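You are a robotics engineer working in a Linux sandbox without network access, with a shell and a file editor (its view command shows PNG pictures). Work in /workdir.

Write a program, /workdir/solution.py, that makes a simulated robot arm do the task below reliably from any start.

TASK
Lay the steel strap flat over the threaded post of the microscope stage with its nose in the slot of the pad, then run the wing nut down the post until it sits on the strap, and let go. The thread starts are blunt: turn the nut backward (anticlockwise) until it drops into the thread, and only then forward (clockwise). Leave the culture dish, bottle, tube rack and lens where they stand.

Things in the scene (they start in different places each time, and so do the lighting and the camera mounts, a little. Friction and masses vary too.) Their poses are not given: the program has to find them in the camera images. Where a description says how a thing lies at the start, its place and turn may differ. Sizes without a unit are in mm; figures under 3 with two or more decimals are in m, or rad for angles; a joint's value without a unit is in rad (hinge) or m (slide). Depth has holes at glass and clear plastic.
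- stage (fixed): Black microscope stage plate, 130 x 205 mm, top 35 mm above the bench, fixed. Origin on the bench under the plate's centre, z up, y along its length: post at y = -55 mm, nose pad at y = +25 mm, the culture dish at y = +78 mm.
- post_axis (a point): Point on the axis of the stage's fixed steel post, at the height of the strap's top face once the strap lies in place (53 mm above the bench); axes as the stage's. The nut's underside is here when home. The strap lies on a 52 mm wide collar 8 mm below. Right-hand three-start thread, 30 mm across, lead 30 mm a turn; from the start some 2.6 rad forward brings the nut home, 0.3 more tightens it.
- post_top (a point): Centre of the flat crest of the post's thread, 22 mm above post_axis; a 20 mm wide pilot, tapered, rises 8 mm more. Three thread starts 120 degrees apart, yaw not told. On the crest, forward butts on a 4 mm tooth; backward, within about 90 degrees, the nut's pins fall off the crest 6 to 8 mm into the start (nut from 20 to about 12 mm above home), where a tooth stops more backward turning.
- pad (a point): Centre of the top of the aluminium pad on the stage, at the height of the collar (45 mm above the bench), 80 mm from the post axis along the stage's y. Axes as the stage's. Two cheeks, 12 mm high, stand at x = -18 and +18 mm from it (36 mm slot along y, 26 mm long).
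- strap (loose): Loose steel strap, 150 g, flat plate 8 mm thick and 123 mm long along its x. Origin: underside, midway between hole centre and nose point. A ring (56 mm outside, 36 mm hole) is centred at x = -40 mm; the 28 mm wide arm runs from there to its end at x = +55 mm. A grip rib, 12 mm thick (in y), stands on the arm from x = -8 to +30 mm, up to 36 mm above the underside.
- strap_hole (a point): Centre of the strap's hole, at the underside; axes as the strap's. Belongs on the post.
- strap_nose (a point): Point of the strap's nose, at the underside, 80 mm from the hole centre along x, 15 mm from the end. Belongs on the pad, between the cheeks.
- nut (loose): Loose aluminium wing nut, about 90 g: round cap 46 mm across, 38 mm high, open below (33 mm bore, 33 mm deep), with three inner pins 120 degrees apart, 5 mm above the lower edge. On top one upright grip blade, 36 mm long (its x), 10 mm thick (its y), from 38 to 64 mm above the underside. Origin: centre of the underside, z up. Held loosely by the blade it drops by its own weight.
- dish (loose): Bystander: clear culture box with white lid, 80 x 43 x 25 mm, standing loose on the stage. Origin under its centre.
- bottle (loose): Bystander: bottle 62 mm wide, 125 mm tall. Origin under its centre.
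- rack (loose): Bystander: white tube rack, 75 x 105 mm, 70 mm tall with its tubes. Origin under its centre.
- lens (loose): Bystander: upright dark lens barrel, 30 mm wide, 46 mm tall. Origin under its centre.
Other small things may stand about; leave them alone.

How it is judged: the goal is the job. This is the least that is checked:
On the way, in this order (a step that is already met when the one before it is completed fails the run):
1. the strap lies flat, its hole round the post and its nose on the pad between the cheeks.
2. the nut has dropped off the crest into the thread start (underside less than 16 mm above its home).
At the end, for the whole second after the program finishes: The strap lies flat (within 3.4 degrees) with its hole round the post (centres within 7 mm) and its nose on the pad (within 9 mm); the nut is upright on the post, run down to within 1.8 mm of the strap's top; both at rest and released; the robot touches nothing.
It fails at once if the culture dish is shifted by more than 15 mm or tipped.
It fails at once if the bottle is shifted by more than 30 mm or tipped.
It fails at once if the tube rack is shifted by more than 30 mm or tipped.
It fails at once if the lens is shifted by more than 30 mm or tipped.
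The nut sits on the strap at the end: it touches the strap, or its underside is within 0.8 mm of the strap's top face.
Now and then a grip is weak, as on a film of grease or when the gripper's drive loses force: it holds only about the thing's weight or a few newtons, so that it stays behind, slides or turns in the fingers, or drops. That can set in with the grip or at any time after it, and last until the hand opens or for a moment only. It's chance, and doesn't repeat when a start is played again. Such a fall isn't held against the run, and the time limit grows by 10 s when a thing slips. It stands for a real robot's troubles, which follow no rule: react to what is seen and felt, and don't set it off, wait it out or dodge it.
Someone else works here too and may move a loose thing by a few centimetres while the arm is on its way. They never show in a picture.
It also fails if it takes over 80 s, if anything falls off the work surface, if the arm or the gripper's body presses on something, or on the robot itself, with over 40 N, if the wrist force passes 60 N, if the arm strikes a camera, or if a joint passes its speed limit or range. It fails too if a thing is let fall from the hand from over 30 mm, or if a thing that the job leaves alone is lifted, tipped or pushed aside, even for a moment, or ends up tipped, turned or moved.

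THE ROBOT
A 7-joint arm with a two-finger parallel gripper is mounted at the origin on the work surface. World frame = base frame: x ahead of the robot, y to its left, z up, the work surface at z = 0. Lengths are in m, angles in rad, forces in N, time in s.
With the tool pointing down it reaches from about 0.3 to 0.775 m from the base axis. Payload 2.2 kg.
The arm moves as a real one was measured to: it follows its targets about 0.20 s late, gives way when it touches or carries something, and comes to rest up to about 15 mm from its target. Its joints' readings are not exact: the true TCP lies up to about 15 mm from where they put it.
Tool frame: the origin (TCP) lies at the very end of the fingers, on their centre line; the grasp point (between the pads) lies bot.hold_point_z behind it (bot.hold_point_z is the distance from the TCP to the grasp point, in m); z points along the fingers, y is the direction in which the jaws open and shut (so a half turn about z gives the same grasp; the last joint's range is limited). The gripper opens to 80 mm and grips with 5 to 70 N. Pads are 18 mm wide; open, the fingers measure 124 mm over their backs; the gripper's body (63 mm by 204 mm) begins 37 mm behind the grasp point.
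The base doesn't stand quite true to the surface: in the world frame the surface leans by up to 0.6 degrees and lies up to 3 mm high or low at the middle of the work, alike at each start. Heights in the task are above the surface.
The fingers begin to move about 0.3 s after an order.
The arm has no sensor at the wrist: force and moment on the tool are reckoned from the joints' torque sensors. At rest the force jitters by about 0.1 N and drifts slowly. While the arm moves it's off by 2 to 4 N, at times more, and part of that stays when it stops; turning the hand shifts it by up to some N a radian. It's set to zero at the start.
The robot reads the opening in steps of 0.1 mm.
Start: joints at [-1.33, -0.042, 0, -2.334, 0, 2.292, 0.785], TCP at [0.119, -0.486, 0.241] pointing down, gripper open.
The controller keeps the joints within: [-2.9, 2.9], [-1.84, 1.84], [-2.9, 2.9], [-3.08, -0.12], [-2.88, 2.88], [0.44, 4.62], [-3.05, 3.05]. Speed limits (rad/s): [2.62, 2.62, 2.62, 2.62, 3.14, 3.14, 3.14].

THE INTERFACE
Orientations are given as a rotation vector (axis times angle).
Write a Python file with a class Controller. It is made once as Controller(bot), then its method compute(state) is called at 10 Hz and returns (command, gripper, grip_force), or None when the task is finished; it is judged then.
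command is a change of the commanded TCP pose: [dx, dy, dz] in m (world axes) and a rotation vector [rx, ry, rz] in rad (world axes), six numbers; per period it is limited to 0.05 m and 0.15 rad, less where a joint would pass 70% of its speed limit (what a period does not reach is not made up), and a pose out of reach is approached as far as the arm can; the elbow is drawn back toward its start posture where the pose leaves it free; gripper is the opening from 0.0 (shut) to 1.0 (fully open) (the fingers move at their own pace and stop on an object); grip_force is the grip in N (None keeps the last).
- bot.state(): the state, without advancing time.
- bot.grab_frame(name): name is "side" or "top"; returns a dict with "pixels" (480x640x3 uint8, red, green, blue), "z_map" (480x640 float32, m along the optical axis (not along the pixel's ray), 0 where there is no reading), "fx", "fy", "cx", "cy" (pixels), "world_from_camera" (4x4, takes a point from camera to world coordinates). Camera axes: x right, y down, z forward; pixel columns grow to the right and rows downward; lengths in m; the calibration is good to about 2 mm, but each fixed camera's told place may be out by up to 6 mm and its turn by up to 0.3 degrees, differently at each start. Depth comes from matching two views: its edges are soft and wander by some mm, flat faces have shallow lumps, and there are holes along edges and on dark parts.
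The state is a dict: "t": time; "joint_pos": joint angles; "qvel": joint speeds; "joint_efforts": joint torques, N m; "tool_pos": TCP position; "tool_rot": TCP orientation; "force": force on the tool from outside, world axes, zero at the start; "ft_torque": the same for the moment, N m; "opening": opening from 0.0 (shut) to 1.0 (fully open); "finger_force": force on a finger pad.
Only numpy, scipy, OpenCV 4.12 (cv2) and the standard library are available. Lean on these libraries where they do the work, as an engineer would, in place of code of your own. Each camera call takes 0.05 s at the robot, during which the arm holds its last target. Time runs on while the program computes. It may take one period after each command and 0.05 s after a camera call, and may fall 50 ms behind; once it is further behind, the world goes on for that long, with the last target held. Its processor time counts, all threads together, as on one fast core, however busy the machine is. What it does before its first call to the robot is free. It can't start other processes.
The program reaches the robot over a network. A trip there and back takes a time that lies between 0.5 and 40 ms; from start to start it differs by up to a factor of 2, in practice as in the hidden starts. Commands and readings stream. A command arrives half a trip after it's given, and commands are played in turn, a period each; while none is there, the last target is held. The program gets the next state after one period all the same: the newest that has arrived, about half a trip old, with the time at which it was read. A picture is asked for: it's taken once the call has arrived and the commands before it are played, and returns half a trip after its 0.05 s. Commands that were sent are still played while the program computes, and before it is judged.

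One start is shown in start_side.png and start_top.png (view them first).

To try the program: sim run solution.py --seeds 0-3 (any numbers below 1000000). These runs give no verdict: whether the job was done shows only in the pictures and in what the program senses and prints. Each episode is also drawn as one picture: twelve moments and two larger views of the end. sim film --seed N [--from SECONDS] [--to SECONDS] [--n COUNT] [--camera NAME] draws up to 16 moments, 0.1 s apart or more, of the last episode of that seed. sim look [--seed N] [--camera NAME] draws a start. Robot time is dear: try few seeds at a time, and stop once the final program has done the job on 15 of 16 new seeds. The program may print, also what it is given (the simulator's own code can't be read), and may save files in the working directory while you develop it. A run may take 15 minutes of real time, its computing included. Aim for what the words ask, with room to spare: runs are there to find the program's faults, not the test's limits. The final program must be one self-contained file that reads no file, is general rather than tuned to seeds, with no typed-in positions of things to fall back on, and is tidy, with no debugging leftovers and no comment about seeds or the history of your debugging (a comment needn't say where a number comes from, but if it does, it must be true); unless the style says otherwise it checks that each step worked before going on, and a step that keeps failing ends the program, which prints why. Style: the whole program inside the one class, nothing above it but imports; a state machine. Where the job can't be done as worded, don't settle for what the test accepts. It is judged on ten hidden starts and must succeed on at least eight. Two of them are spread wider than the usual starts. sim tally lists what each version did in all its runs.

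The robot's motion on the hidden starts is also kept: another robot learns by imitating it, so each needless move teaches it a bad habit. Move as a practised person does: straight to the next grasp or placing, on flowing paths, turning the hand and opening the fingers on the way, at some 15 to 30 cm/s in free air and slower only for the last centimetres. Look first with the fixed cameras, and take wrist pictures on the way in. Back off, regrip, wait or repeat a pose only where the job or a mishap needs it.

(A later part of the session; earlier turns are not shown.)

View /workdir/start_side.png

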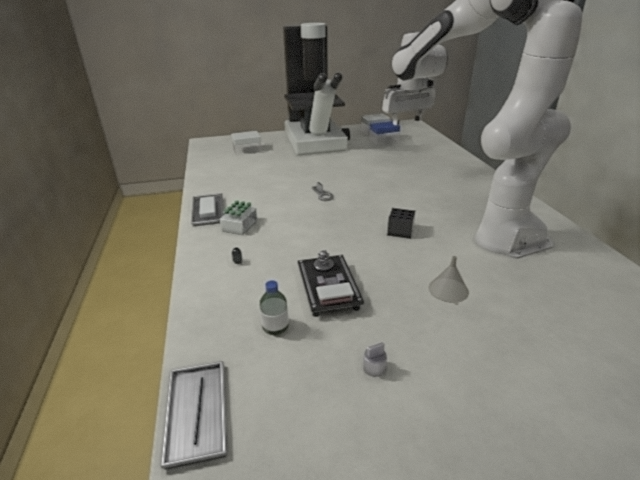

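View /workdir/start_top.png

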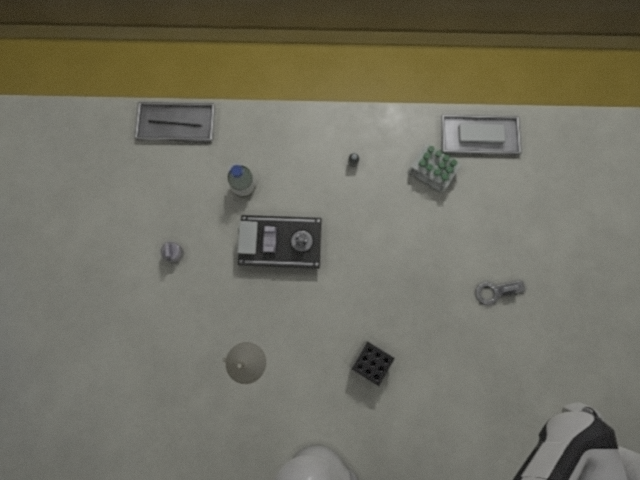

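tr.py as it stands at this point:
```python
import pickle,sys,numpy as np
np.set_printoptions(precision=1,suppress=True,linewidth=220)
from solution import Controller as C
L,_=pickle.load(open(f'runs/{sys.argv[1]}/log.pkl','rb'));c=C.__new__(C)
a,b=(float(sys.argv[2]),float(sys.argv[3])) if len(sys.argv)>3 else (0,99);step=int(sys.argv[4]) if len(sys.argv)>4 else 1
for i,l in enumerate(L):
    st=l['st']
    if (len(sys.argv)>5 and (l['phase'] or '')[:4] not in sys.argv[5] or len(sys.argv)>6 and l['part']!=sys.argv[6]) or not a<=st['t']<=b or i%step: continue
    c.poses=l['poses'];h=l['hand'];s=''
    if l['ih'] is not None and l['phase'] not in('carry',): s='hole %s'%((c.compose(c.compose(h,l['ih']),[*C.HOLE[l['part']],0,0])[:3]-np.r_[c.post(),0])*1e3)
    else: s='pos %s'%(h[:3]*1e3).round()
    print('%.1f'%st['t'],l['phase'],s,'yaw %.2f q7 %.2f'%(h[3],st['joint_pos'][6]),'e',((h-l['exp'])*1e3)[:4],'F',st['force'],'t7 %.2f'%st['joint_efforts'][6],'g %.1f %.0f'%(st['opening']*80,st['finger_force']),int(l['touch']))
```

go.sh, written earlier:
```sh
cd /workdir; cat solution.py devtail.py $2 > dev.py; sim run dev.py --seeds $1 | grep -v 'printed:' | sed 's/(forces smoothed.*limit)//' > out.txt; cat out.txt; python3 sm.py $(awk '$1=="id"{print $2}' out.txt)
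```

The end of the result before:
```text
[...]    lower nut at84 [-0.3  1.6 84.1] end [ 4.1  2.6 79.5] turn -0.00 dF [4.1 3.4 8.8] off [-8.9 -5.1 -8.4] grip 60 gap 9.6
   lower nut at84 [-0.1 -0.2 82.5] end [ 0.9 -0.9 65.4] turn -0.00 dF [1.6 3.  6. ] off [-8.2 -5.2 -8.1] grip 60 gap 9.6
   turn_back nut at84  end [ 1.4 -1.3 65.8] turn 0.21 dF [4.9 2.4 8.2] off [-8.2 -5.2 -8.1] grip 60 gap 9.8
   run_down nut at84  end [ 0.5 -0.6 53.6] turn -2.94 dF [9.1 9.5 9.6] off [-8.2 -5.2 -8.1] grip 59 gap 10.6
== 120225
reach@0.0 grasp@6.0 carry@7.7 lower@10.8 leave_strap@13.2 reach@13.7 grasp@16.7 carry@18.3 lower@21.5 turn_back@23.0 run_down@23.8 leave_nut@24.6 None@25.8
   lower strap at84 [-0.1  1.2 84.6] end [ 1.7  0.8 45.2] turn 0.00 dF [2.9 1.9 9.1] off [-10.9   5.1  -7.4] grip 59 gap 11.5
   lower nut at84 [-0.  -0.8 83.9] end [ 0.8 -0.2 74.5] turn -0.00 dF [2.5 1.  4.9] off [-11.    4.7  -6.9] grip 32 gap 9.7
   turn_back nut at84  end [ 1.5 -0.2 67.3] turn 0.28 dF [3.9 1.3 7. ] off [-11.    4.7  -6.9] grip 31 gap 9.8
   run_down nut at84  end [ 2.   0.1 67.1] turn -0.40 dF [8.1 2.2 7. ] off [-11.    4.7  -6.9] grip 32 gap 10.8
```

```bash
cd /workdir; python3 tr.py 120225 21.9 26; echo; python3 tr.py 121443 22.3 27.9 1; n=$(ls runs/120225/f* | wc -l); python3 ov.py 120225 $((n-4)) $((n-3)) $((n-1))
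```

View /workdir/pics/d.png

```text
22.0 lower hole [ 0.2 -1.6 96.4] yaw 1.40 q7 -0.59 e [-0.3 -0.7 -0.6  0.3] F [ 0.8 -4.9 -0.6] t7 -0.38 g 9.7 32 0
22.1 lower hole [-0.6 -0.9 93.2] yaw 1.40 q7 -0.59 e [-0.8 -0.4 -1.6  0.9] F [ 0.6 -4.4 -0.3] t7 -0.45 g 9.7 32 0
22.2 lower hole [-0.6 -1.  91.2] yaw 1.40 q7 -0.59 e [-0.7 -0.8 -1.7  0.4] F [ 0.1 -4.6 -0.2] t7 -0.60 g 9.7 32 0
22.3 lower hole [-0.2 -1.3 89.5] yaw 1.40 q7 -0.59 e [-0.2 -1.2 -0.7 -0.5] F [ 0.2 -3.9  0.4] t7 -0.36 g 9.7 32 0
22.4 lower hole [ 0.  -1.2 86.7] yaw 1.40 q7 -0.59 e [-0.  -1.2 -0.4 -0.5] F [-0.5 -4.6  0.1] t7 -0.42 g 9.7 32 0
22.5 lower hole [-0.  -0.8 83.9] yaw 1.40 q7 -0.59 e [-0.  -0.8 -0.9  0.2] F [-0.4 -4.7  0.3] t7 -0.50 g 9.7 32 0
22.6 lower hole [ 0.1 -0.6 81.8] yaw 1.40 q7 -0.59 e [ 0.1 -0.6 -0.1  0.5] F [-0.2 -4.2  1.4] t7 -0.32 g 9.7 32 0
22.7 lower hole [ 0.1 -0.4 78.7] yaw 1.40 q7 -0.59 e [ 0.1 -0.4  0.   0.3] F [-0.2 -4.4  0.9] t7 -0.39 g 9.7 32 0
22.8 lower hole [ 0.5 -0.3 76.9] yaw 1.40 q7 -0.59 e [ 0.5 -0.4  1.5 -0.2] F [ 0.6 -4.   1.6] t7 -0.30 g 9.7 32 0
22.9 lower hole [ 0.8 -0.2 74.5] yaw 1.40 q7 -0.59 e [ 0.8 -0.2  2.6 -0.2] F [-1.  -4.1  4.3] t7 -0.33 g 9.7 32 1
23.0 turn_back hole [ 0.9 -0.  72.2] yaw 1.40 q7 -0.58 e [ 0.9 -0.   3.7  0. ] F [-1.2 -4.8  4.8] t7 -0.48 g 9.7 32 1
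23.1 turn_back hole [ 1.4  0.1 70.8] yaw 1.40 q7 -0.58 e [1.4 0.1 5.8 0.5] F [-1.5 -4.6  7.9] t7 -0.46 g 9.8 33 1
23.2 turn_back hole [ 2.   0.3 71.1] yaw 1.40 q7 -0.59 e [  1.6   0.3   4.5 -15.1] F [-0.7 -5.3  2.1] t7 -1.48 g 9.7 31 1
23.3 turn_back hole [ 2.3  0.3 71. ] yaw 1.43 q7 -0.61 e [  1.6   0.3   4.4 -29.4] F [ 0.8 -4.8  2.8] t7 -1.30 g 9.7 32 1
23.4 turn_back hole [ 1.9  0.3 69.9] yaw 1.49 q7 -0.67 e [  1.    0.3   3.  -30.2] F [-0.1 -4.3  3.2] t7 -1.21 g 9.7 32 1
23.5 turn_back hole [ 1.9  0.4 69.5] yaw 1.56 q7 -0.74 e [  0.8   0.3   2.5 -27.6] F [ 1.1 -4.   1.4] t7 -1.10 g 9.7 32 1
23.6 turn_back hole [ 1.3  0.3 67.9] yaw 1.62 q7 -0.81 e [  0.    0.2   1.5 -23.5] F [ 1.2 -4.4  0.9] t7 -1.12 g 9.7 32 1
23.7 turn_back hole [ 1.5 -0.2 67.3] yaw 1.69 q7 -0.87 e [  0.2  -0.3   1.3 -22.2] F [ 2.4 -5.4  2.1] t7 -1.28 g 9.7 32 1
23.8 run_down hole [ 1.8 -0.6 67.2] yaw 1.74 q7 -0.93 e [ 0.4 -0.8  2.2  0. ] F [ 1.8 -5.2  3.7] t7 -1.38 g 9.7 32 1
23.9 run_down hole [ 2.  -0.3 67.2] yaw 1.79 q7 -0.98 e [ 0.6 -0.5  3.  49.6] F [ 0.3 -5.8  3.4] t7 -1.49 g 9.7 32 1
24.0 run_down hole [ 2.  -0.3 67.2] yaw 1.80 q7 -0.99 e [ 0.3 -0.1  3.5 77.7] F [ 0.5 -4.7  4.3] t7 -0.27 g 9.7 32 1
24.1 run_down hole [ 2.  -0.4 67.2] yaw 1.75 q7 -0.93 e [ 0.2 -0.1  3.8 65. ] F [ 0.5 -4.5  4. ] t7 -0.52 g 9.7 32 1
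24.2 run_down hole [ 2.1 -0.6 67.1] yaw 1.66 q7 -0.85 e [ 0.2 -0.1  3.8 54.3] F [-0.1 -3.6  4.2] t7 -0.45 g 9.7 32 1
24.3 run_down hole [ 2.3 -0.1 67.3] yaw 1.56 q7 -0.75 e [ 0.5  0.3  4.1 53.4] F [-1.2 -4.3  6.2] t7 -0.36 g 9.7 32 1
24.4 run_down hole [ 2.2  0.2 67.2] yaw 1.45 q7 -0.63 e [ 0.2  0.7  4.  57.1] F [-6.4 -4.8 10.3] t7 -0.13 g 10.4 33 1
24.5 run_down hole [ 2.   0.1 67.1] yaw 1.34 q7 -0.53 e [ 0.   0.7  3.9 78.3] F [-6.2 -5.9 10.5] t7 1.02 g 10.8 71 1
24.6 leave_nut hole [ 2.1  0.  67.3] yaw 1.24 q7 -0.43 e [  0.    0.6   4.1 102.4] F [-4.  -5.7 11.6] t7 1.58 g 11.9 81 1
24.7 leave_nut hole [ 3.7 -0.7 68.5] yaw 1.09 q7 -0.29 e [ 1.6 -0.4  5.3 77.7] F [-2.2 -4.2  4.6] t7 -0.23 g 9.6 62 1
24.8 leave_nut hole [ 3.5 -0.7 68.2] yaw 1.00 q7 -0.21 e [   1.5   -0.8    3.  -122.6] F [-2.5 -3.6  4.9] t7 -0.49 g 9.6 61 1
24.9 leave_nut hole [ 3.  -0.7 68. ] yaw 1.02 q7 -0.23 e [   1.1   -0.8    1.7 -158.6] F [-4.1 -2.6  6.4] t7 -1.68 g 9.7 63 1
25.0 leave_nut hole [ 2.9 -0.3 67.9] yaw 1.10 q7 -0.30 e [   1.    -0.5    1.2 -110.9] F [ 0.6 -3.5  1.7] t7 -0.79 g 13.2 0 1
25.1 leave_nut pos [479.   9. 112.] yaw 1.18 q7 -0.38 e [  1.2  -0.3   1.  -49.1] F [ 0.1 -2.8  1. ] t7 -0.67 g 22.2 0 1
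25.2 leave_nut pos [479.   8. 112.] yaw 1.21 q7 -0.41 e [  1.6  -0.8   1.2 -23.1] F [ 0.3 -3.6  1.7] t7 -0.85 g 32.0 0 1
25.3 leave_nut pos [480.   8. 113.] yaw 1.22 q7 -0.43 e [  2.1  -1.2  -0.4 -12.8] F [ 0.7 -3.3  1.5] t7 -0.80 g 38.8 0 1
25.4 leave_nut pos [481.   8. 116.] yaw 1.23 q7 -0.44 e [ 3.3 -1.2 -4.4 -8.5] F [-0.  -3.5 -0.1] t7 -0.93 g 39.9 0 1
25.5 leave_nut pos [483.   8. 125.] yaw 1.23 q7 -0.44 e [ 5.  -1.1 -6.9 -6.6] F [ 1.6 -3.4 -0.5] t7 -0.79 g 40.0 0 1
25.6 leave_nut pos [484.   8. 140.] yaw 1.23 q7 -0.44 e [ 6.7 -1.2 -6.8 -6. ] F [ 0.4 -3.7  1. ] t7 -0.98 g 40.0 0 1
25.7 leave_nut pos [485.   8. 156.] yaw 1.23 q7 -0.44 e [ 7.6 -1.2 -5.2 -6.1] F [-0.4 -4.5 -0.4] t7 -1.16 g 40.0 0 1
25.8 None pos [485.   8. 170.] yaw 1.23 q7 -0.44 e [ 7.4 -1.3 -2.  -6.4] F [-0.5 -4.9  1. ] t7 -1.19 g 40.0 0 1

22.4 lower hole [-1.1  2.6 91. ] yaw 1.33 q7 -0.65 e [-0.9  2.4 -1.9  2.2] F [-0.3  7.  -1.2] t7 0.76 g 9.6 60 0
22.5 lower hole [-0.9  2.9 89.3] yaw 1.33 q7 -0.65 e [-0.8  2.8 -1.9  5.7] F [-0.5  6.6 -1.8] t7 0.60 g 9.6 60 0
22.6 lower hole [-0.7  2.6 87.9] yaw 1.33 q7 -0.65 e [-0.6  2.5 -1.7  7.5] F [-0.5  6.7 -1.8] t7 0.74 g 9.6 60 0
22.7 lower hole [-0.5  2.1 86.6] yaw 1.33 q7 -0.65 e [-0.5  2.1 -1.4  8.2] F [-0.4  7.  -1.9] t7 0.91 g 9.6 60 0
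22.8 lower hole [-0.4  1.7 85.4] yaw 1.33 q7 -0.65 e [-0.3  1.7 -1.1  7.2] F [-0.1  7.4 -2.2] t7 0.96 g 9.6 60 0
22.9 lower hole [-0.3  1.6 84.1] yaw 1.33 q7 -0.65 e [-0.3  1.6 -0.9  5.4] F [-0.2  7.5 -2.3] t7 0.95 g 9.6 60 0
23.0 lower hole [-0.3  1.7 82.7] yaw 1.33 q7 -0.64 e [-0.2  1.7 -0.8  4.1] F [-0.4  7.8 -1.9] t7 0.93 g 9.6 60 0
23.1 lower hole [-0.3  1.6 81.3] yaw 1.33 q7 -0.64 e [-0.2  1.7 -0.7  3. ] F [-0.1  7.7 -1.6] t7 0.98 g 9.6 60 0
23.2 lower hole [-0.   1.6 79.6] yaw 1.33 q7 -0.64 e [-0.   1.6  0.1  2.9] F [-1.2  8.8  4.8] t7 0.96 g 9.6 60 1
23.3 lower hole [ 0.5  1.5 79.5] yaw 1.33 q7 -0.64 e [0.5 1.5 3.  3.2] F [-0.3  8.   2.8] t7 0.93 g 9.6 60 1
23.4 lower hole [ 0.8  1.4 79.3] yaw 1.33 q7 -0.64 e [0.8 1.3 6.1 3.3] F [-0.3  7.9  4.1] t7 1.09 g 9.6 60 1
23.5 lower hole [ 1.2  1.3 79.1] yaw 1.33 q7 -0.64 e [1.2 1.2 9.2 2.7] F [-0.7  8.   6.4] t7 1.09 g 9.6 60 1
23.6 lower hole [ 1.9  1.2 79.7] yaw 1.33 q7 -0.64 e [0.9 1.1 6.6 2.2] F [ 1.   7.4 -1.6] t7 1.13 g 9.6 60 1
23.7 lower hole [ 2.6  1.6 80. ] yaw 1.33 q7 -0.63 e [1.2 1.  5.4 1.8] F [2.3 7.3 0. ] t7 1.20 g 9.6 60 1
23.8 lower hole [ 2.6  1.9 79.4] yaw 1.33 q7 -0.63 e [1.3 0.6 3.8 1.5] F [1.7 7.  4.4] t7 1.15 g 9.6 60 1
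23.9 lower hole [ 2.6  1.9 79.5] yaw 1.33 q7 -0.63 e [2.  0.1 3.2 1.1] F [1.7 6.9 3.2] t7 1.18 g 9.6 60 1
24.0 lower hole [ 2.5  1.9 79.4] yaw 1.33 q7 -0.63 e [ 3.1 -0.1  3.1  1.7] F [1.6 7.2 4. ] t7 1.04 g 9.6 60 1
24.1 lower hole [ 2.6  1.7 79.6] yaw 1.33 q7 -0.63 e [4.1 0.2 3.1 1.9] F [1.5 7.7 2.8] t7 0.68 g 9.6 60 1
24.2 lower hole [ 2.6  1.5 79.5] yaw 1.33 q7 -0.63 e [4.7 0.9 3.1 1.9] F [1.9 7.8 4.1] t7 0.51 g 9.6 60 1
24.3 lower hole [ 2.5  0.9 79.4] yaw 1.33 q7 -0.63 e [4.8 1.6 2.9 2.2] F [1.9 7.9 3.4] t7 0.48 g 9.6 60 1
24.4 lower hole [ 2.5 -0.1 79.4] yaw 1.33 q7 -0.63 e [4.1 1.7 2.9 1.8] F [1.9 7.6 1.2] t7 0.72 g 9.6 60 1
24.5 lower hole [ 2.5 -1.1 79.5] yaw 1.33 q7 -0.63 e [2.9 1.4 3.1 0.6] F [1.4 7.6 0.5] t7 0.93 g 9.6 60 1
24.6 lower hole [ 2.9 -1.2 79.5] yaw 1.33 q7 -0.63 e [1.8 1.2 3.1 0.7] F [1.  7.2 0.4] t7 1.04 g 9.6 60 1
24.7 lower hole [ 3.7 -0.4 79.6] yaw 1.33 q7 -0.63 e [1.4 1.2 3.1 2. ] F [1.  7.2 0.5] t7 1.13 g 9.6 60 1
24.8 lower hole [ 4.9  1.4 79.7] yaw 1.33 q7 -0.62 e [1.9 1.6 3.2 2.4] F [1.8 7.3 1.3] t7 1.18 g 9.6 60 1
24.9 lower hole [ 5.   3.2 79.7] yaw 1.33 q7 -0.62 e [2.3 1.8 3.2 2.4] F [1.3 6.8 2.8] t7 1.16 g 9.6 60 1
25.0 lower hole [ 5.   3.4 79.7] yaw 1.33 q7 -0.61 e [3.3 0.7 3.1 2. ] F [1.2 6.9 2.1] t7 1.13 g 9.6 60 1
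25.1 lower hole [ 4.7  3.4 79.7] yaw 1.33 q7 -0.61 e [4.7 0.1 3.1 1.7] F [2.1 7.1 1.8] t7 1.15 g 9.6 60 1
25.2 lower hole [ 3.8  3.2 79.7] yaw 1.33 q7 -0.61 e [5.6 0.3 3.1 0.8] F [2.4 7.7 2.4] t7 0.74 g 9.6 60 1
25.3 lower hole [ 2.5  2.  79.7] yaw 1.32 q7 -0.61 e [ 5.6  0.3  3.  -2.6] F [2.2 8.  2.2] t7 0.45 g 9.6 60 1
25.4 lower hole [ 1.8 -0.7 79.6] yaw 1.32 q7 -0.61 e [ 5.4 -0.6  2.8 -6.2] F [ 0.4  7.3 -0.3] t7 0.19 g 9.6 60 1
25.5 lower hole [ 1.6 -3.2 79.5] yaw 1.32 q7 -0.62 e [ 4.6 -1.2  2.7 -6.6] F [0.5 7.3 1. ] t7 0.23 g 9.6 60 1
25.6 lower hole [ 1.5 -4.1 79.5] yaw 1.32 q7 -0.62 e [ 3.  -0.6  2.8 -5.7] F [0.6 7.7 0.5] t7 0.29 g 9.6 60 1
25.7 lower hole [ 2.1 -3.9 79.5] yaw 1.32 q7 -0.62 e [ 1.5  0.   3.  -3.3] F [0.6 7.2 0.4] t7 0.72 g 9.6 60 1
25.8 lower hole [ 3.5 -2.6 79.5] yaw 1.32 q7 -0.62 e [ 0.8  0.5  3.  -0.1] F [0.4 7.1 0.6] t7 0.99 g 9.6 60 1
25.9 lower hole [ 5.2 -0.5 79.6] yaw 1.33 q7 -0.62 e [1.2 0.7 3.1 3.1] F [0.1 7.2 0.3] t7 1.03 g 9.6 60 1
26.0 lower hole [ 5.8  1.6 79.6] yaw 1.33 q7 -0.61 e [1.5 0.5 3.1 3.5] F [1.2 7.  2.5] t7 1.14 g 9.6 60 1
26.1 lower hole [ 5.9  2.6 79.7] yaw 1.33 q7 -0.61 e [ 2.7 -0.5  3.2  3. ] F [0.5 5.9 1.9] t7 1.10 g 9.6 60 1
26.2 lower hole [ 5.3  2.7 79.7] yaw 1.33 q7 -0.60 e [ 4.2 -1.7  3.1  1.8] F [2.1 6.9 0.8] t7 1.16 g 9.6 60 1
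26.3 lower hole [ 4.1  2.8 79.7] yaw 1.33 q7 -0.60 e [ 5.5 -1.6  3.1  1.8] F [2.6 7.5 0.9] t7 0.79 g 9.6 60 1
26.4 lower hole [ 2.2  2.4 79.7] yaw 1.33 q7 -0.60 e [ 5.9 -0.8  3.   0.8] F [2.9 8.7 0.4] t7 0.64 g 9.6 60 1
26.5 lower hole [ 0.8  0.4 79.6] yaw 1.32 q7 -0.60 e [ 5.7 -0.5  2.8 -2.8] F [1.3 8.9 0.1] t7 0.36 g 9.6 60 1
26.6 lower hole [ 0.4 -3.3 79.3] yaw 1.32 q7 -0.61 e [ 5.1 -1.4  2.5 -5. ] F [ 0.9  8.9 -1.8] t7 0.36 g 9.6 60 1
26.7 lower hole [ 0.5 -6.2 79.4] yaw 1.32 q7 -0.61 e [ 3.6 -2.1  2.8 -4.4] F [ 1.   8.9 -0.2] t7 0.45 g 9.6 60 1
26.8 lower hole [ 1.3 -6.7 79.5] yaw 1.32 q7 -0.61 e [ 1.8 -1.5  3.1 -4.3] F [1.  8.9 0.2] t7 0.79 g 9.6 60 1
26.9 lower hole [ 2.9 -5.9 79.6] yaw 1.32 q7 -0.61 e [ 0.5 -1.1  3.1 -3. ] F [ 2.5  8.8 -0.2] t7 1.23 g 9.6 60 1
27.0 lower hole [ 4.9 -3.5 79.5] yaw 1.32 q7 -0.61 e [ 0.2 -0.6  3.   0.6] F [2.1 7.8 0.6] t7 1.32 g 9.6 60 1
27.1 lower hole [ 6.1 -0.2 79.6] yaw 1.33 q7 -0.61 e [ 0.5 -0.2  3.   2.1] F [1.9 7.4 1.2] t7 1.29 g 9.6 60 1
27.2 lower hole [ 6.3  2.5 79.7] yaw 1.33 q7 -0.60 e [ 1.5 -0.3  3.2  2.7] F [-0.5  5.6  3.9] t7 1.15 g 9.6 60 1
27.3 lower hole [ 5.6  3.  79.7] yaw 1.33 q7 -0.60 e [ 3.  -1.8  3.2  1.2] F [1.3 6.6 2.9] t7 1.15 g 9.6 60 1
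27.4 lower hole [ 4.4  3.2 79.8] yaw 1.33 q7 -0.60 e [ 4.7 -2.3  3.2  1. ] F [1.9 7.6 2.2] t7 0.79 g 9.6 60 1
27.5 lower hole [ 2.6  3.  79.7] yaw 1.32 q7 -0.60 e [ 5.8 -1.5  3.   0.6] F [2.3 7.9 1.8] t7 0.58 g 9.6 60 1
27.6 lower hole [ 2.5  2.5 79.8] yaw 1.32 q7 -0.60 e [ 1.9 -1.4  4.8 -0.6] F [0.  7.7 0.8] t7 0.67 g 9.6 60 1
27.7 lower hole [ 4.1  2.6 79.5] yaw 1.32 q7 -0.60 e [ 1.6 -1.   7.2 -0.7] F [0.9 7.7 5. ] t7 0.64 g 9.6 60 1
27.8 carry pos [603. -35. 124.] yaw 1.32 q7 -0.60 e [ 0.7 -0.9 10.2 -0.7] F [1.  7.8 6.2] t7 0.87 g 9.6 60 0
27.9 carry pos [603. -35. 124.] yaw 1.32 q7 -0.60 e [ 0.3 -0.8 13.4 -0.8] F [0.1 8.1 9. ] t7 0.89 g 9.6 60 0
17 [-11.    4.7  -6.9] [ 475.6    4.3  154.7 1403.7    0.5]
18 [-11.    4.7  -6.9] [ 484.3    7.8  179.  1234.4   -0.2]
20 [-11.    4.7  -6.9] [ 483.4    7.8  186.5 1234.5   -0.9]
```

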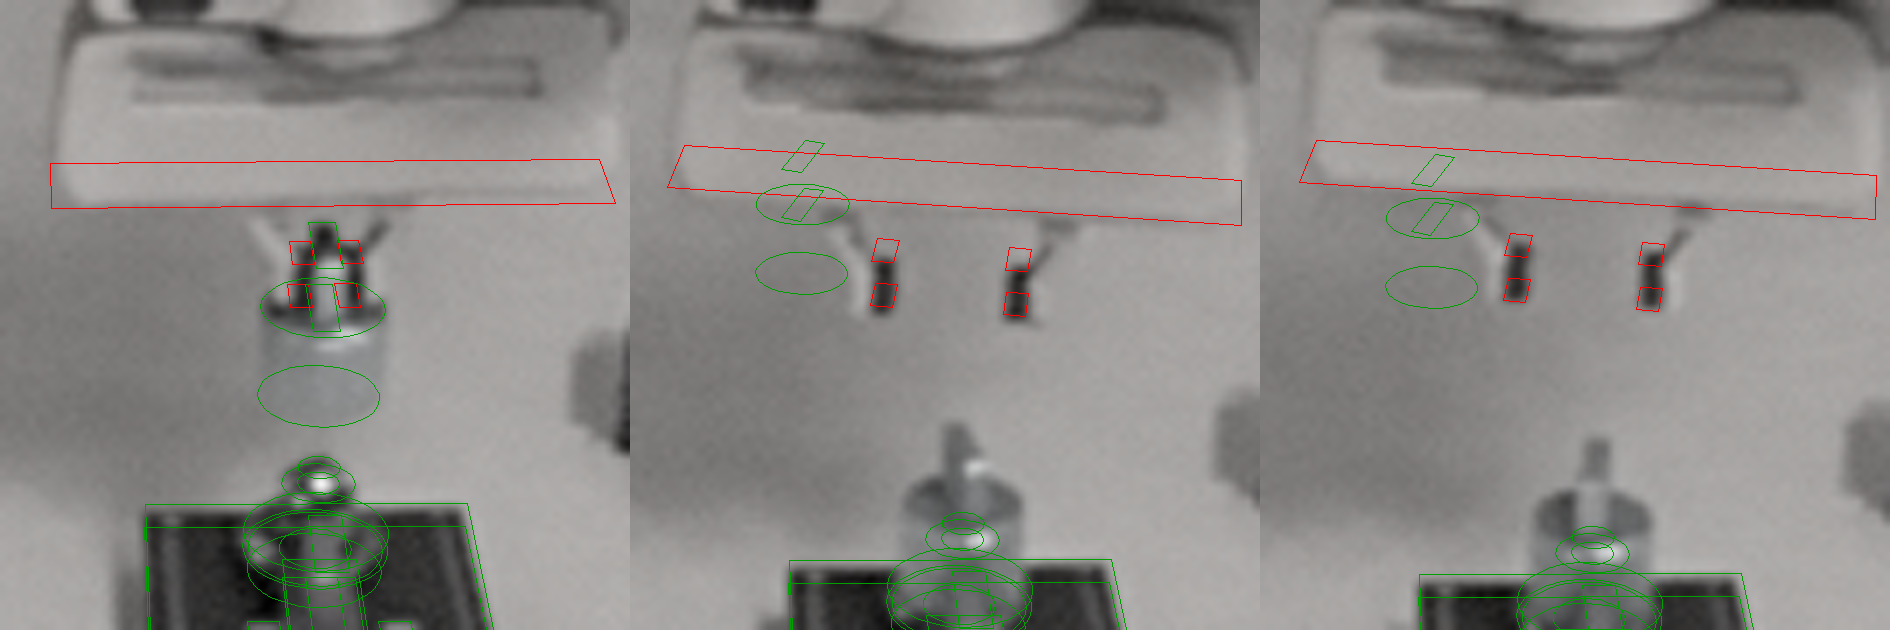

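```bash
cd /workdir && wc solution.py && cat -n solution.py | sed -n 1,420p
```

```bash
cd /workdir && cat -n solution.py | sed -n '421,900p'
```

```bash
cd /workdir && cat go.sh devtail.py sm.py tr.py ov.py off.py ed.py; sim tally
```

```text
  968  5823 49796 solution.py
     1	import cv2
     2	import numpy as np
     3	from scipy.optimize import least_squares
     4	from scipy.spatial import cKDTree
     5	from scipy.spatial.transform import Rotation
     6	
     7	
     8	class Controller:
     9	    """Lays the strap over the post and runs the wing nut down onto it.
    10	
    11	    A state machine: each state is a generator that yields once per control
    12	    period and returns the name of the next state.
    13	
    14	    Poses are [x, y, z, yaw, pitch] in the bench frame, which is the cameras'
    15	    world frame levelled on the bench. The hand is at pitch 0 pointing down.
    16	    """
    17	
    18	    DT = 0.1
    19	    MAX_TRIES = 4
    20	
    21	    # Shapes are unions of upright prisms. A row is: centre x, y; half sizes x, y
    22	    # (boxes); inner, outer radius (discs and rings); bottom, top. Given in mm.
    23	    SHAPES = {
    24	        "stage": np.array([[0, 0, 65, 102.5, 0, 0, 24, 35],
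    25	                           [0, -55, 0, 0, 0, 26, 35, 45],
    26	                           [0, -55, 0, 0, 0, 14, 45, 75],
    27	                           [0, -55, 0, 0, 0, 8, 75, 82],
    28	                           [0, 25, 30, 13, 0, 0, 35, 45],
    29	                           [-24, 25, 6, 13, 0, 0, 45, 57],
    30	                           [24, 25, 6, 13, 0, 0, 45, 57],
    31	                           [0, 78, 40, 21.5, 0, 0, 35, 60]]) / 1000,
    32	        "strap": np.array([[-40, 0, 0, 0, 18, 28, 0, 8],
    33	                           [17.5, 0, 37.5, 14, 0, 0, 0, 8],
    34	                           [11, 0, 19, 6, 0, 0, 8, 36]]) / 1000,
    35	        "nut": np.array([[0, 0, 0, 0, 0, 23, 0, 38],
    36	                         [0, 0, 18, 5, 0, 0, 38, 64]]) / 1000,
    37	    }
    38	    DISH_ZONE = np.array([[0, 78, 48, 27, 0, 0, 35, 62]]) / 1000
    39	    HAND_ZONE = np.array([[0, 0, 10, 15, 0, 0, 0, 20],
    40	                          [0, 0, 11, 30, 0, 0, 20, 46],
    41	                          [0, 0, 20, 103, 0, 0, 46, 120]]) / 1000
    42	
    43	    # Per part: where the fingertips hold it, its width there, and the point
    44	    # that belongs on the post.
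    45	    GRIP = {"strap": np.array([0.003, 0, 0.017]), "nut": np.array([0, 0, 0.044])}
    46	    WIDTH = {"strap": 0.012, "nut": 0.010}
    47	    HOLE = {"strap": np.array([-0.040, 0, 0]), "nut": np.zeros(3)}
    48	    COLLAR_Z, HOME_Z, START_Z, CREST_Z, PILOT_Z = 0.045, 0.053, 0.065, 0.073, 0.083
    49	
    50	    # The hand, as measured with the cameras; heights are above the fingertips.
    51	    JAW_SPAN, JAW_OPEN, GRIP_FORCE = 0.080, 0.040, 60.0
    52	    BODY_Z, BODY_HALF, CAP_Z = 0.046, (0.018, 0.1005), 0.298
    53	    CAP_RADIUS, LEAN = 0.031, 0.012
    54	    WRIST_PROFILE = ([0.165, 0.177, 0.191, 0.210, 0.240, 0.265],
    55	                     [0.0444, 0.0425, 0.0405, 0.0428, 0.0428, 0.0408])
    56	
    57	    # The arm: modified Denavit-Hartenberg rows (a, d, sin alpha), and the
    58	    # stiffness, friction and sag fitted to its logged motion.
    59	    LINKS = [(0, 0.333, 0), (0, 0, -1), (0, 0.316, 1), (0.0825, 0, 1),
    60	             (-0.0825, 0.384, -1), (0, 0, 1), (0.088, 0, 1)]
    61	    JOINT_STIFFNESS = np.array([93.0, 54, 73, 41, 93, 58, 21])
    62	    TOOL_STIFFNESS = np.array([390.0, 390, 390, 28, 28, 28])
    63	    FRICTION = np.array([1.1, 1.5, 0.7, 1.4, 3.1, 1.4, 0.8])
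    64	    SAG = np.array([0, 1.4, -0.5, -0.35, 0, 0, 0])
    65	    JOINT_STEP = 0.65 * DT * np.array([2.62, 2.62, 2.62, 2.62, 3.14, 3.14, 3.14])
    66	
    67	    CATCH_UP, INERTIA = 0.5, 0.008
    68	    SPEED, TURN_SPEED = 0.28, 1.3
    69	    CELL, BLUR = 0.003, 1.05
    70	    WORKSPACE = np.array([[0.22, -0.58], [0.82, 0.58]])
    71	
    72	    def __init__(self, bot):
    73	        self.bot = bot
    74	        self.templates = {name: self.make_templates(name) for name in self.SHAPES}
    75	        self.bench_from_world = {"top": np.eye(4), "side": np.eye(4)}
    76	        self.poses = {}
    77	        self.obstacles = None
    78	        self.backdrop = None
    79	        self.part = "strap"
    80	        self.in_hand = None
    81	        self.seen_from_top = True
    82	        self.nut_home = False
    83	        self.tries = {}
    84	
    85	        self.offset = np.zeros(3)
    86	        self.hand = np.zeros(5)
    87	        self.read(bot.state())
    88	        self.goal = self.hand.copy()
    89	        self.last_goal = self.hand.copy()
    90	        self.expected = self.hand.copy()
    91	        self.sent_pos = self.state["tool_pos"].copy()
    92	        self.sent_rot = Rotation.from_rotvec(self.state["tool_rot"])
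    93	        self.behind = np.zeros(5)
    94	        self.velocity = np.zeros(6)
    95	        self.trim = np.zeros(6)
    96	        self.slide = np.zeros(7)
    97	        self.touching = False
    98	        self.jaws = self.JAW_SPAN
    99	
   100	        self.phase = "survey"
   101	        self.machine = self.run()
   102	
   103	    def compute(self, state):
   104	        periods = round((state["t"] - self.state["t"]) / self.DT)
   105	        self.expected = self.expected + self.CATCH_UP * self.behind
   106	        self.expected += (1 - (1 - self.CATCH_UP) ** max(periods - 1, 0)) * (self.last_goal - self.expected)
   107	        self.read(state)
   108	        try:
   109	            next(self.machine)
   110	        except StopIteration:
   111	            return None
   112	        return self.servo(), self.jaws / self.JAW_SPAN, self.GRIP_FORCE
   113	
   114	    # ------------------------------------------------------------------ states
   115	
   116	    def run(self):
   117	        while self.phase is not None:
   118	            self.phase = yield from getattr(self, self.phase)()
   119	
   120	    def retry(self, reason, phase):
   121	        """Name the state that mends a failed step, or None if it keeps failing."""
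   122	        self.tries[reason] = self.tries.get(reason, 0) + 1
   123	        if self.tries[reason] >= self.MAX_TRIES:
   124	            print(f"Giving up: {reason}.")
   125	            return None
   126	        print(f"{self.state['t']:.1f} s: {reason}; trying again.")
   127	        return phase
   128	
   129	    def survey(self):
   130	        """Level both cameras, find the three parts, and line the cameras up."""
   131	        self.bench_from_world = {"top": np.eye(4), "side": np.eye(4)}
   132	        self.poses = {}
   133	        frames = {cam: [self.bot.grab_frame(cam) for _ in range(2)] for cam in ("top", "side")}
   134	        for cam in frames:
   135	            self.bench_from_world[cam] = self.level(self.cloud(self.view(cam, frames[cam])))
   136	        top, side = self.view("top", frames["top"]), self.view("side", frames["side"])
   137	        points = self.cloud(top)
   138	        pairs = []
   139	        for name in self.SHAPES:
   140	            score, guess = self.search(name, points, self.WORKSPACE)
   141	            if score < 0.3:
   142	                yield
   143	                return self.retry(f"the {name} is not to be seen", "survey")
   144	            pose, _ = self.match(name, guess, [top])
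   145	            shift = pairs[0][1] - pairs[0][0] if pairs else np.zeros(5)
   146	            pairs.append((pose, self.match(name, pose + shift, [side], rounds=4)[0]))
   147	            self.poses[name] = pose * [1, 1, 0, 1, 1]
   148	        self.register_side(np.array(pairs))
   149	        self.backdrop = self.erase_parts(top)
   150	        self.obstacles = self.find_obstacles(self.backdrop)
   151	        return "reach"
   152	
   153	    def reach(self):
   154	        """Go to the part, sighting both it and the hand on the way in."""
   155	        self.jaws, self.in_hand = self.JAW_OPEN, None
   156	        hover = self.grasp_pose()
   157	        hover[2] = max(hover[2] + 0.065, 0.105, self.clear_height([hover[:2]]))
   158	        yield from self.travel(hover)
   159	        top, *sides = yield from self.sight(2)
   160	        if self.part == "nut" and not self.nut_on_post() and not self.strap_in_place([top, sides[0]]):
   161	            return self.retry("the strap does not lie in place", "search_scene")
   162	        if not self.relocate(sides):
   163	            return self.retry(f"the {self.part} is not where it should be", "search_scene")
   164	        return "grasp"
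   165	
   166	    def grasp(self):
   167	        change = self.grasp_pose() - self.goal
   168	        aside = self.ramp(change * [1, 1, 0, 1, 1], 0.15, 1, 2)
   169	        down = self.ramp(change * [0, 0, 1, 0, 0], 0.13, 1, 5)
   170	        rest = self.state["force"][2]
   171	        for _ in self.follow((0, aside), (max(len(aside) - 3, 0), down)):
   172	            yield
   173	            if self.state["force"][2] - rest > 10:
   174	                return self.retry(f"the fingers struck something at the {self.part}", "search_scene")
   175	        yield from self.close_jaws()
   176	        if not self.holding():
   177	            yield from self.open_jaws()
   178	            return self.retry(f"the fingers missed the {self.part}", "search_scene")
   179	
   180	        # The jaws centre the part and square it up.
   181	        x, _, z, yaw, pitch = self.relative(self.hand, self.poses[self.part])
   182	        self.in_hand = np.array([x, 0, z, np.pi * round(yaw / np.pi), pitch])
   183	        if self.part == "nut" and self.nut_on_post():
   184	            return "turn_back" if self.poses["nut"][2] > self.START_Z - 0.003 else "run_down"
   185	        return "carry"
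   186	
   187	    def carry(self):
   188	        """Bring the part over the post and see how it sits in the hand."""
   189	        for _ in self.travel(self.over_post(self.PILOT_Z + 0.038)):
   190	            yield
   191	            if self.lost():
   192	                self.seen_from_top = False
   193	                self.poses[self.part] = self.compose(self.hand, self.in_hand) * [1, 1, 0, 1, 0]
   194	                return self.retry(f"the {self.part} slipped from the fingers", "reach")
   195	        _, *sides = yield from self.sight(3)
   196	        if self.lost():
   197	            return self.retry(f"the {self.part} slipped from the fingers", "search_scene")
   198	        self.sight_held(sides)
   199	        return "lower"
   200	
   201	    def lower(self):
   202	        """Lower the part round the post until it is borne."""
   203	        seat = self.COLLAR_Z + 0.009 if self.part == "strap" else self.CREST_Z + 0.004
   204	        yield from self.follow((0, self.ramp(self.over_post(self.PILOT_Z + 0.011) - self.goal, 0.04, 0, 0)))
   205	        yield from self.sink(seat - 0.02)
   206	        if not self.lost() and self.underside() > seat:
   207	            yield from self.wiggle(seat)
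   208	            yield from self.sink(seat - 0.02)
   209	        if self.lost():
   210	            return self.retry(f"the {self.part} slipped from the fingers", "search_scene")
   211	        if self.underside() > seat:
   212	            return self.retry(f"the {self.part} does not go over the post", "carry")
   213	        return "leave_strap" if self.part == "strap" else "turn_back"
   214	
   215	    def leave_strap(self):
   216	        yield from self.open_jaws()
   217	        self.poses["strap"] = self.strap_home()
   218	        self.part, self.seen_from_top = "nut", True
   219	        return "reach"
   220	
   221	    def turn_back(self):
   222	        """Turn the nut backward until it has dropped, or meets the tooth in the thread start."""
   223	        heights = [self.underside()]
   224	        for turned, resists in self.turn(+1):
   225	            yield
   226	            heights.append(self.underside())
   227	            fallen = heights[0] - heights[-1] > 0.005 and heights[-2] - heights[-1] < 0.001
   228	            if heights[-1] < self.CREST_Z - 0.004 and (fallen or resists):
   229	                return "run_down"
   230	            if resists or turned > 2.4:
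   231	                break
   232	        return "leave_nut"
   233	
   234	    def run_down(self):
   235	        """Turn the nut forward until it has stopped going down, and a little more."""
   236	        turns, heights = [], []
   237	        for turned, resists in self.turn(-1):
   238	            yield
   239	            turns.append(turned)
   240	            heights.append(self.hand[2])
   241	            earlier = np.interp(turned - 0.4, np.maximum.accumulate(turns), heights)
   242	            self.nut_home = turned > 1.0 and earlier - self.hand[2] < 0.0006 and heights[0] - earlier > 0.003
   243	            if self.nut_home or resists or turned > 3.8:
   244	                break
   245	        return "leave_nut"
   246	
   247	    def leave_nut(self):
   248	        """Let go, lift clear and see how high the nut stands."""
   249	        guess = np.r_[self.post(), np.clip(self.underside(), self.HOME_Z, self.CREST_Z), self.hand[3], 0]
   250	        yield from self.open_jaws()
   251	        yield from self.follow((0, self.ramp(np.array([0, 0, 0.075, 0, 0]), 0.2, 2, 3)))
   252	        pose, misfit = self.measure_nut(guess, [self.view("side", [self.bot.grab_frame("side") for _ in range(3)])])
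   253	        print("nut", (pose - np.r_[self.post(), self.HOME_Z, guess[3], 0]) * 1e3, misfit, self.nut_home)
   254	        if misfit > 0.3:
   255	            return self.retry("the nut is not on the post", "search_scene")
   256	        if pose[2] - self.HOME_Z < (0.0035 if self.nut_home else 0.002):
   257	            print("Done: the nut sits on the strap.")
   258	            return None
   259	        self.poses["nut"] = np.r_[guess[:2], pose[2], guess[3], 0]
   260	        return self.retry("the nut is not run down", "reach")
   261	
   262	    def search_scene(self):
   263	        """After a mishap: swing out of the top camera's way and find the parts anew."""
   264	        if self.gap < 0.02:
   265	            yield from self.open_jaws()
   266	        self.in_hand = None
   267	        bearings = [np.arctan2(xy[1], xy[0]) for xy in (self.hand[:2], self.post())]
   268	        lookouts = sorted([max(bearings) + 0.7, min(bearings) - 0.7], key=abs)
   269	        for bearing in np.clip(lookouts, -1.3, 1.3):
   270	            yaw = self.goal[3] + bearing - np.arctan2(self.goal[1], self.goal[0])
   271	            yield from self.travel(np.array([0.42 * np.cos(bearing), 0.42 * np.sin(bearing), 0.2, yaw, 0]))
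   272	            top = self.view("top", [self.bot.grab_frame("top") for _ in range(2)])
   273	            pose = self.find_fallen(top)
   274	            if pose is not None:
   275	                self.poses[self.part], self.seen_from_top = pose, True
   276	                return "reach"
   277	        print(f"Giving up: the {self.part} is not to be seen upright anywhere.")
   278	        return None
   279	
   280	    # ------------------------------------------------------------------ skills
   281	
   282	    def close_jaws(self):
   283	        self.jaws = 0.0
   284	        for step in range(15):
   285	            before = self.gap
   286	            yield
   287	            if step >= 4 and self.gap < 0.03 and abs(self.gap - before) < 0.0005:
   288	                return
   289	
   290	    def open_jaws(self):
   291	        self.goal = self.hand.copy()
   292	        self.jaws = self.JAW_OPEN
   293	        for _ in range(15):
   294	            yield
   295	            if self.gap > self.WIDTH[self.part] + 0.005:
   296	                break
   297	        self.in_hand = None
   298	
   299	    def holding(self):
   300	        return abs(self.gap - self.WIDTH[self.part]) < 0.003
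   301	
   302	    def lost(self):
   303	        return self.gap < self.WIDTH[self.part] - 0.003
   304	
   305	    def sink(self, floor):
   306	        """Go down until the part is borne."""
   307	        forces = [self.state["force"][2]]
   308	        while self.underside() > floor and not self.lost():
   309	            astray = np.linalg.norm((self.hand - self.goal)[:2]) > 0.0013
   310	            self.goal[2] -= (0.015 if astray and self.underside() > self.PILOT_Z else 0.035) * self.DT
   311	            yield
   312	            lag = self.hand[2] - self.expected[2]
   313	            push = self.state["force"][2] - np.median(forces)
   314	            self.touching = push > 3 or lag > 0.0025
   315	            if (push > 4 and lag > 0.003) or lag > 0.008:
   316	                break
   317	            if not self.touching:
   318	                forces.append(self.state["force"][2])
   319	        self.touching = True
   320	
   321	    def wiggle(self, level):
   322	        """Circle outward under light pressure until the part goes below the level."""
   323	        centre = self.goal[:2].copy()
   324	        for step in range(40):
   325	            angle, radius = 0.55 * step, min(0.002 + 0.00015 * step, 0.007)
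   326	            self.goal[:2] = centre + radius * np.array([np.cos(angle), np.sin(angle)])
   327	            self.goal[2] = self.hand[2] - 0.003
   328	            yield
   329	            if self.underside() < level:
   330	                break
   331	        self.goal[:2] = self.hand[:2]
   332	
   333	    def turn(self, sense):
   334	        """Turn the nut about its axis, pressing lightly, while wrist and grip allow.
   335	
   336	        Yields how far it has turned and whether it resists. The torque readings
   337	        wander too much for that; the hand falling behind its goal shows it.
   338	        """
   339	        self.touching, self.nut_home = True, False
   340	        start, rate = self.hand[3], 0.0
   341	        self.goal[3] = self.last_goal[3] = self.expected[3] = start
   342	        axis = self.compose(self.hand, self.in_hand)[:2]
   343	        for step in range(80):
   344	            if not self.holding() or -sense * self.state["joint_pos"][6] > 2.85:
   345	                return
   346	            turned = sense * (self.hand[3] - start)
   347	            if sense > 0:
   348	                wanted = np.interp(self.underside(), [self.START_Z + 0.003, self.CREST_Z - 0.001], [0.45, 0.8])
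   349	            else:
   350	                wanted = np.interp(self.underside() - self.HOME_Z, [0.001, 0.004], [0.7, 1.3])
   351	            rate = min(rate + 0.35, wanted)
   352	            self.goal[3] += sense * rate * self.DT
   353	            axis += 0.15 * (self.compose(self.hand, self.in_hand)[:2] - axis)
   354	            self.goal[:2] = axis - (self.rotation(self.goal) @ self.in_hand[:3])[:2]
   355	            self.goal[2] = self.hand[2] - 0.004
   356	            yield turned, step > 5 and sense * (self.expected[3] - self.hand[3]) > 0.03 + 0.032 * rate
   357	
   358	    # ---------------------------------------------------------------- planning
   359	
   360	    def post(self):
   361	        return self.compose(self.poses["stage"], [0, -0.055, 0, 0, 0])[:2]
   362	
   363	    def strap_home(self):
   364	        return self.compose(self.poses["stage"], [0, -0.015, self.COLLAR_Z, np.pi / 2, 0])
   365	
   366	    def nut_on_post(self):
   367	        return self.poses["nut"][2] > self.COLLAR_Z and np.linalg.norm(self.poses["nut"][:2] - self.post()) < 0.01
   368	
   369	    def underside(self):
   370	        """Height of the held part's underside at its hole."""
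   371	        return self.compose(self.compose(self.hand, self.in_hand), [*self.HOLE[self.part], 0, 0])[2]
   372	
   373	    @staticmethod
   374	    def wrist_angle(xy, yaw):
   375	        """About where the last joint stands with the hand at this place and yaw."""
   376	        return np.pi / 4 + np.arctan2(xy[1], xy[0]) - yaw
   377	
   378	    def yaw_at_post(self, yaw_in_hand):
   379	        if self.part == "nut":
   380	            return self.wrist_angle(self.post(), 0) + 0.6
   381	        middle = self.wrist_angle(self.post(), 0)
   382	        return middle + self.wrap(self.strap_home()[3] - yaw_in_hand - middle)
   383	
   384	    def grasp_pose(self):
   385	        """Of the grasps half a turn apart, the one with the least turning."""
   386	        pose = self.compose(self.poses[self.part], [*self.GRIP[self.part], 0, 0])
   387	        options = []
   388	        for half_turns in range(-4, 5):
   389	            yaw = pose[3] + np.pi * half_turns
   390	            final = self.yaw_at_post(-np.pi * half_turns)
   391	            wrist = max(abs(self.wrist_angle(pose, yaw)), abs(self.wrist_angle(self.post(), final)))
   392	            turning = abs(final - yaw)
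   393	            if not (self.part == "nut" and self.nut_on_post()):
   394	                turning += abs(yaw - self.goal[3]) + 0.01 * turning
   395	            options.append((turning + 100 * max(wrist - 2.7, 0), yaw))
   396	        pose[3:] = min(options)[1], 0
   397	
   398	        # Hold the part higher up if the gripper's body would come near something.
   399	        x, y, z = ((self.clutter() - pose[:3]) @ self.rotation(pose)).T
   400	        under_body = (np.abs(x) < 0.042) & (np.abs(y) < 0.113)
   401	        pose[2] += np.clip(z[under_body].max(initial=0) + 0.008 - self.BODY_Z, 0, 0.009)
   402	        return pose
   403	
   404	    def over_post(self, height):
   405	        """The hand's pose with the held part level, its hole over the post."""
   406	        pose = np.array([0, 0, 0, self.yaw_at_post(self.in_hand[3]), -self.in_hand[4] * np.cos(self.in_hand[3])])
   407	        hole = self.compose(self.compose(pose, self.in_hand), [*self.HOLE[self.part], 0, 0])
   408	        pose[:3] = np.r_[self.post(), height] - hole[:3]
   409	        return pose
   410	
   411	    def clutter(self):
   412	        """Points on the tops of everything but the part in work."""
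   413	        other = "nut" if self.part == "strap" else "strap"
   414	        shape, pose = self.SHAPES[other], self.poses[other]
   415	        x, y = np.mgrid[-0.07:0.07:0.008, -0.07:0.07:0.008].reshape(2, -1)
   416	        z = np.where(self.outline(shape, x, y) < 0, shape[:, 7], 0).max(axis=1)
   417	        return np.vstack([self.obstacles, np.c_[x, y, z][z > 0] @ self.rotation(pose).T + pose[:3]])
   418	
   419	    def clear_height(self, track):
   420	        """Fingertip height at which hand and load pass over all that is near the track."""
```

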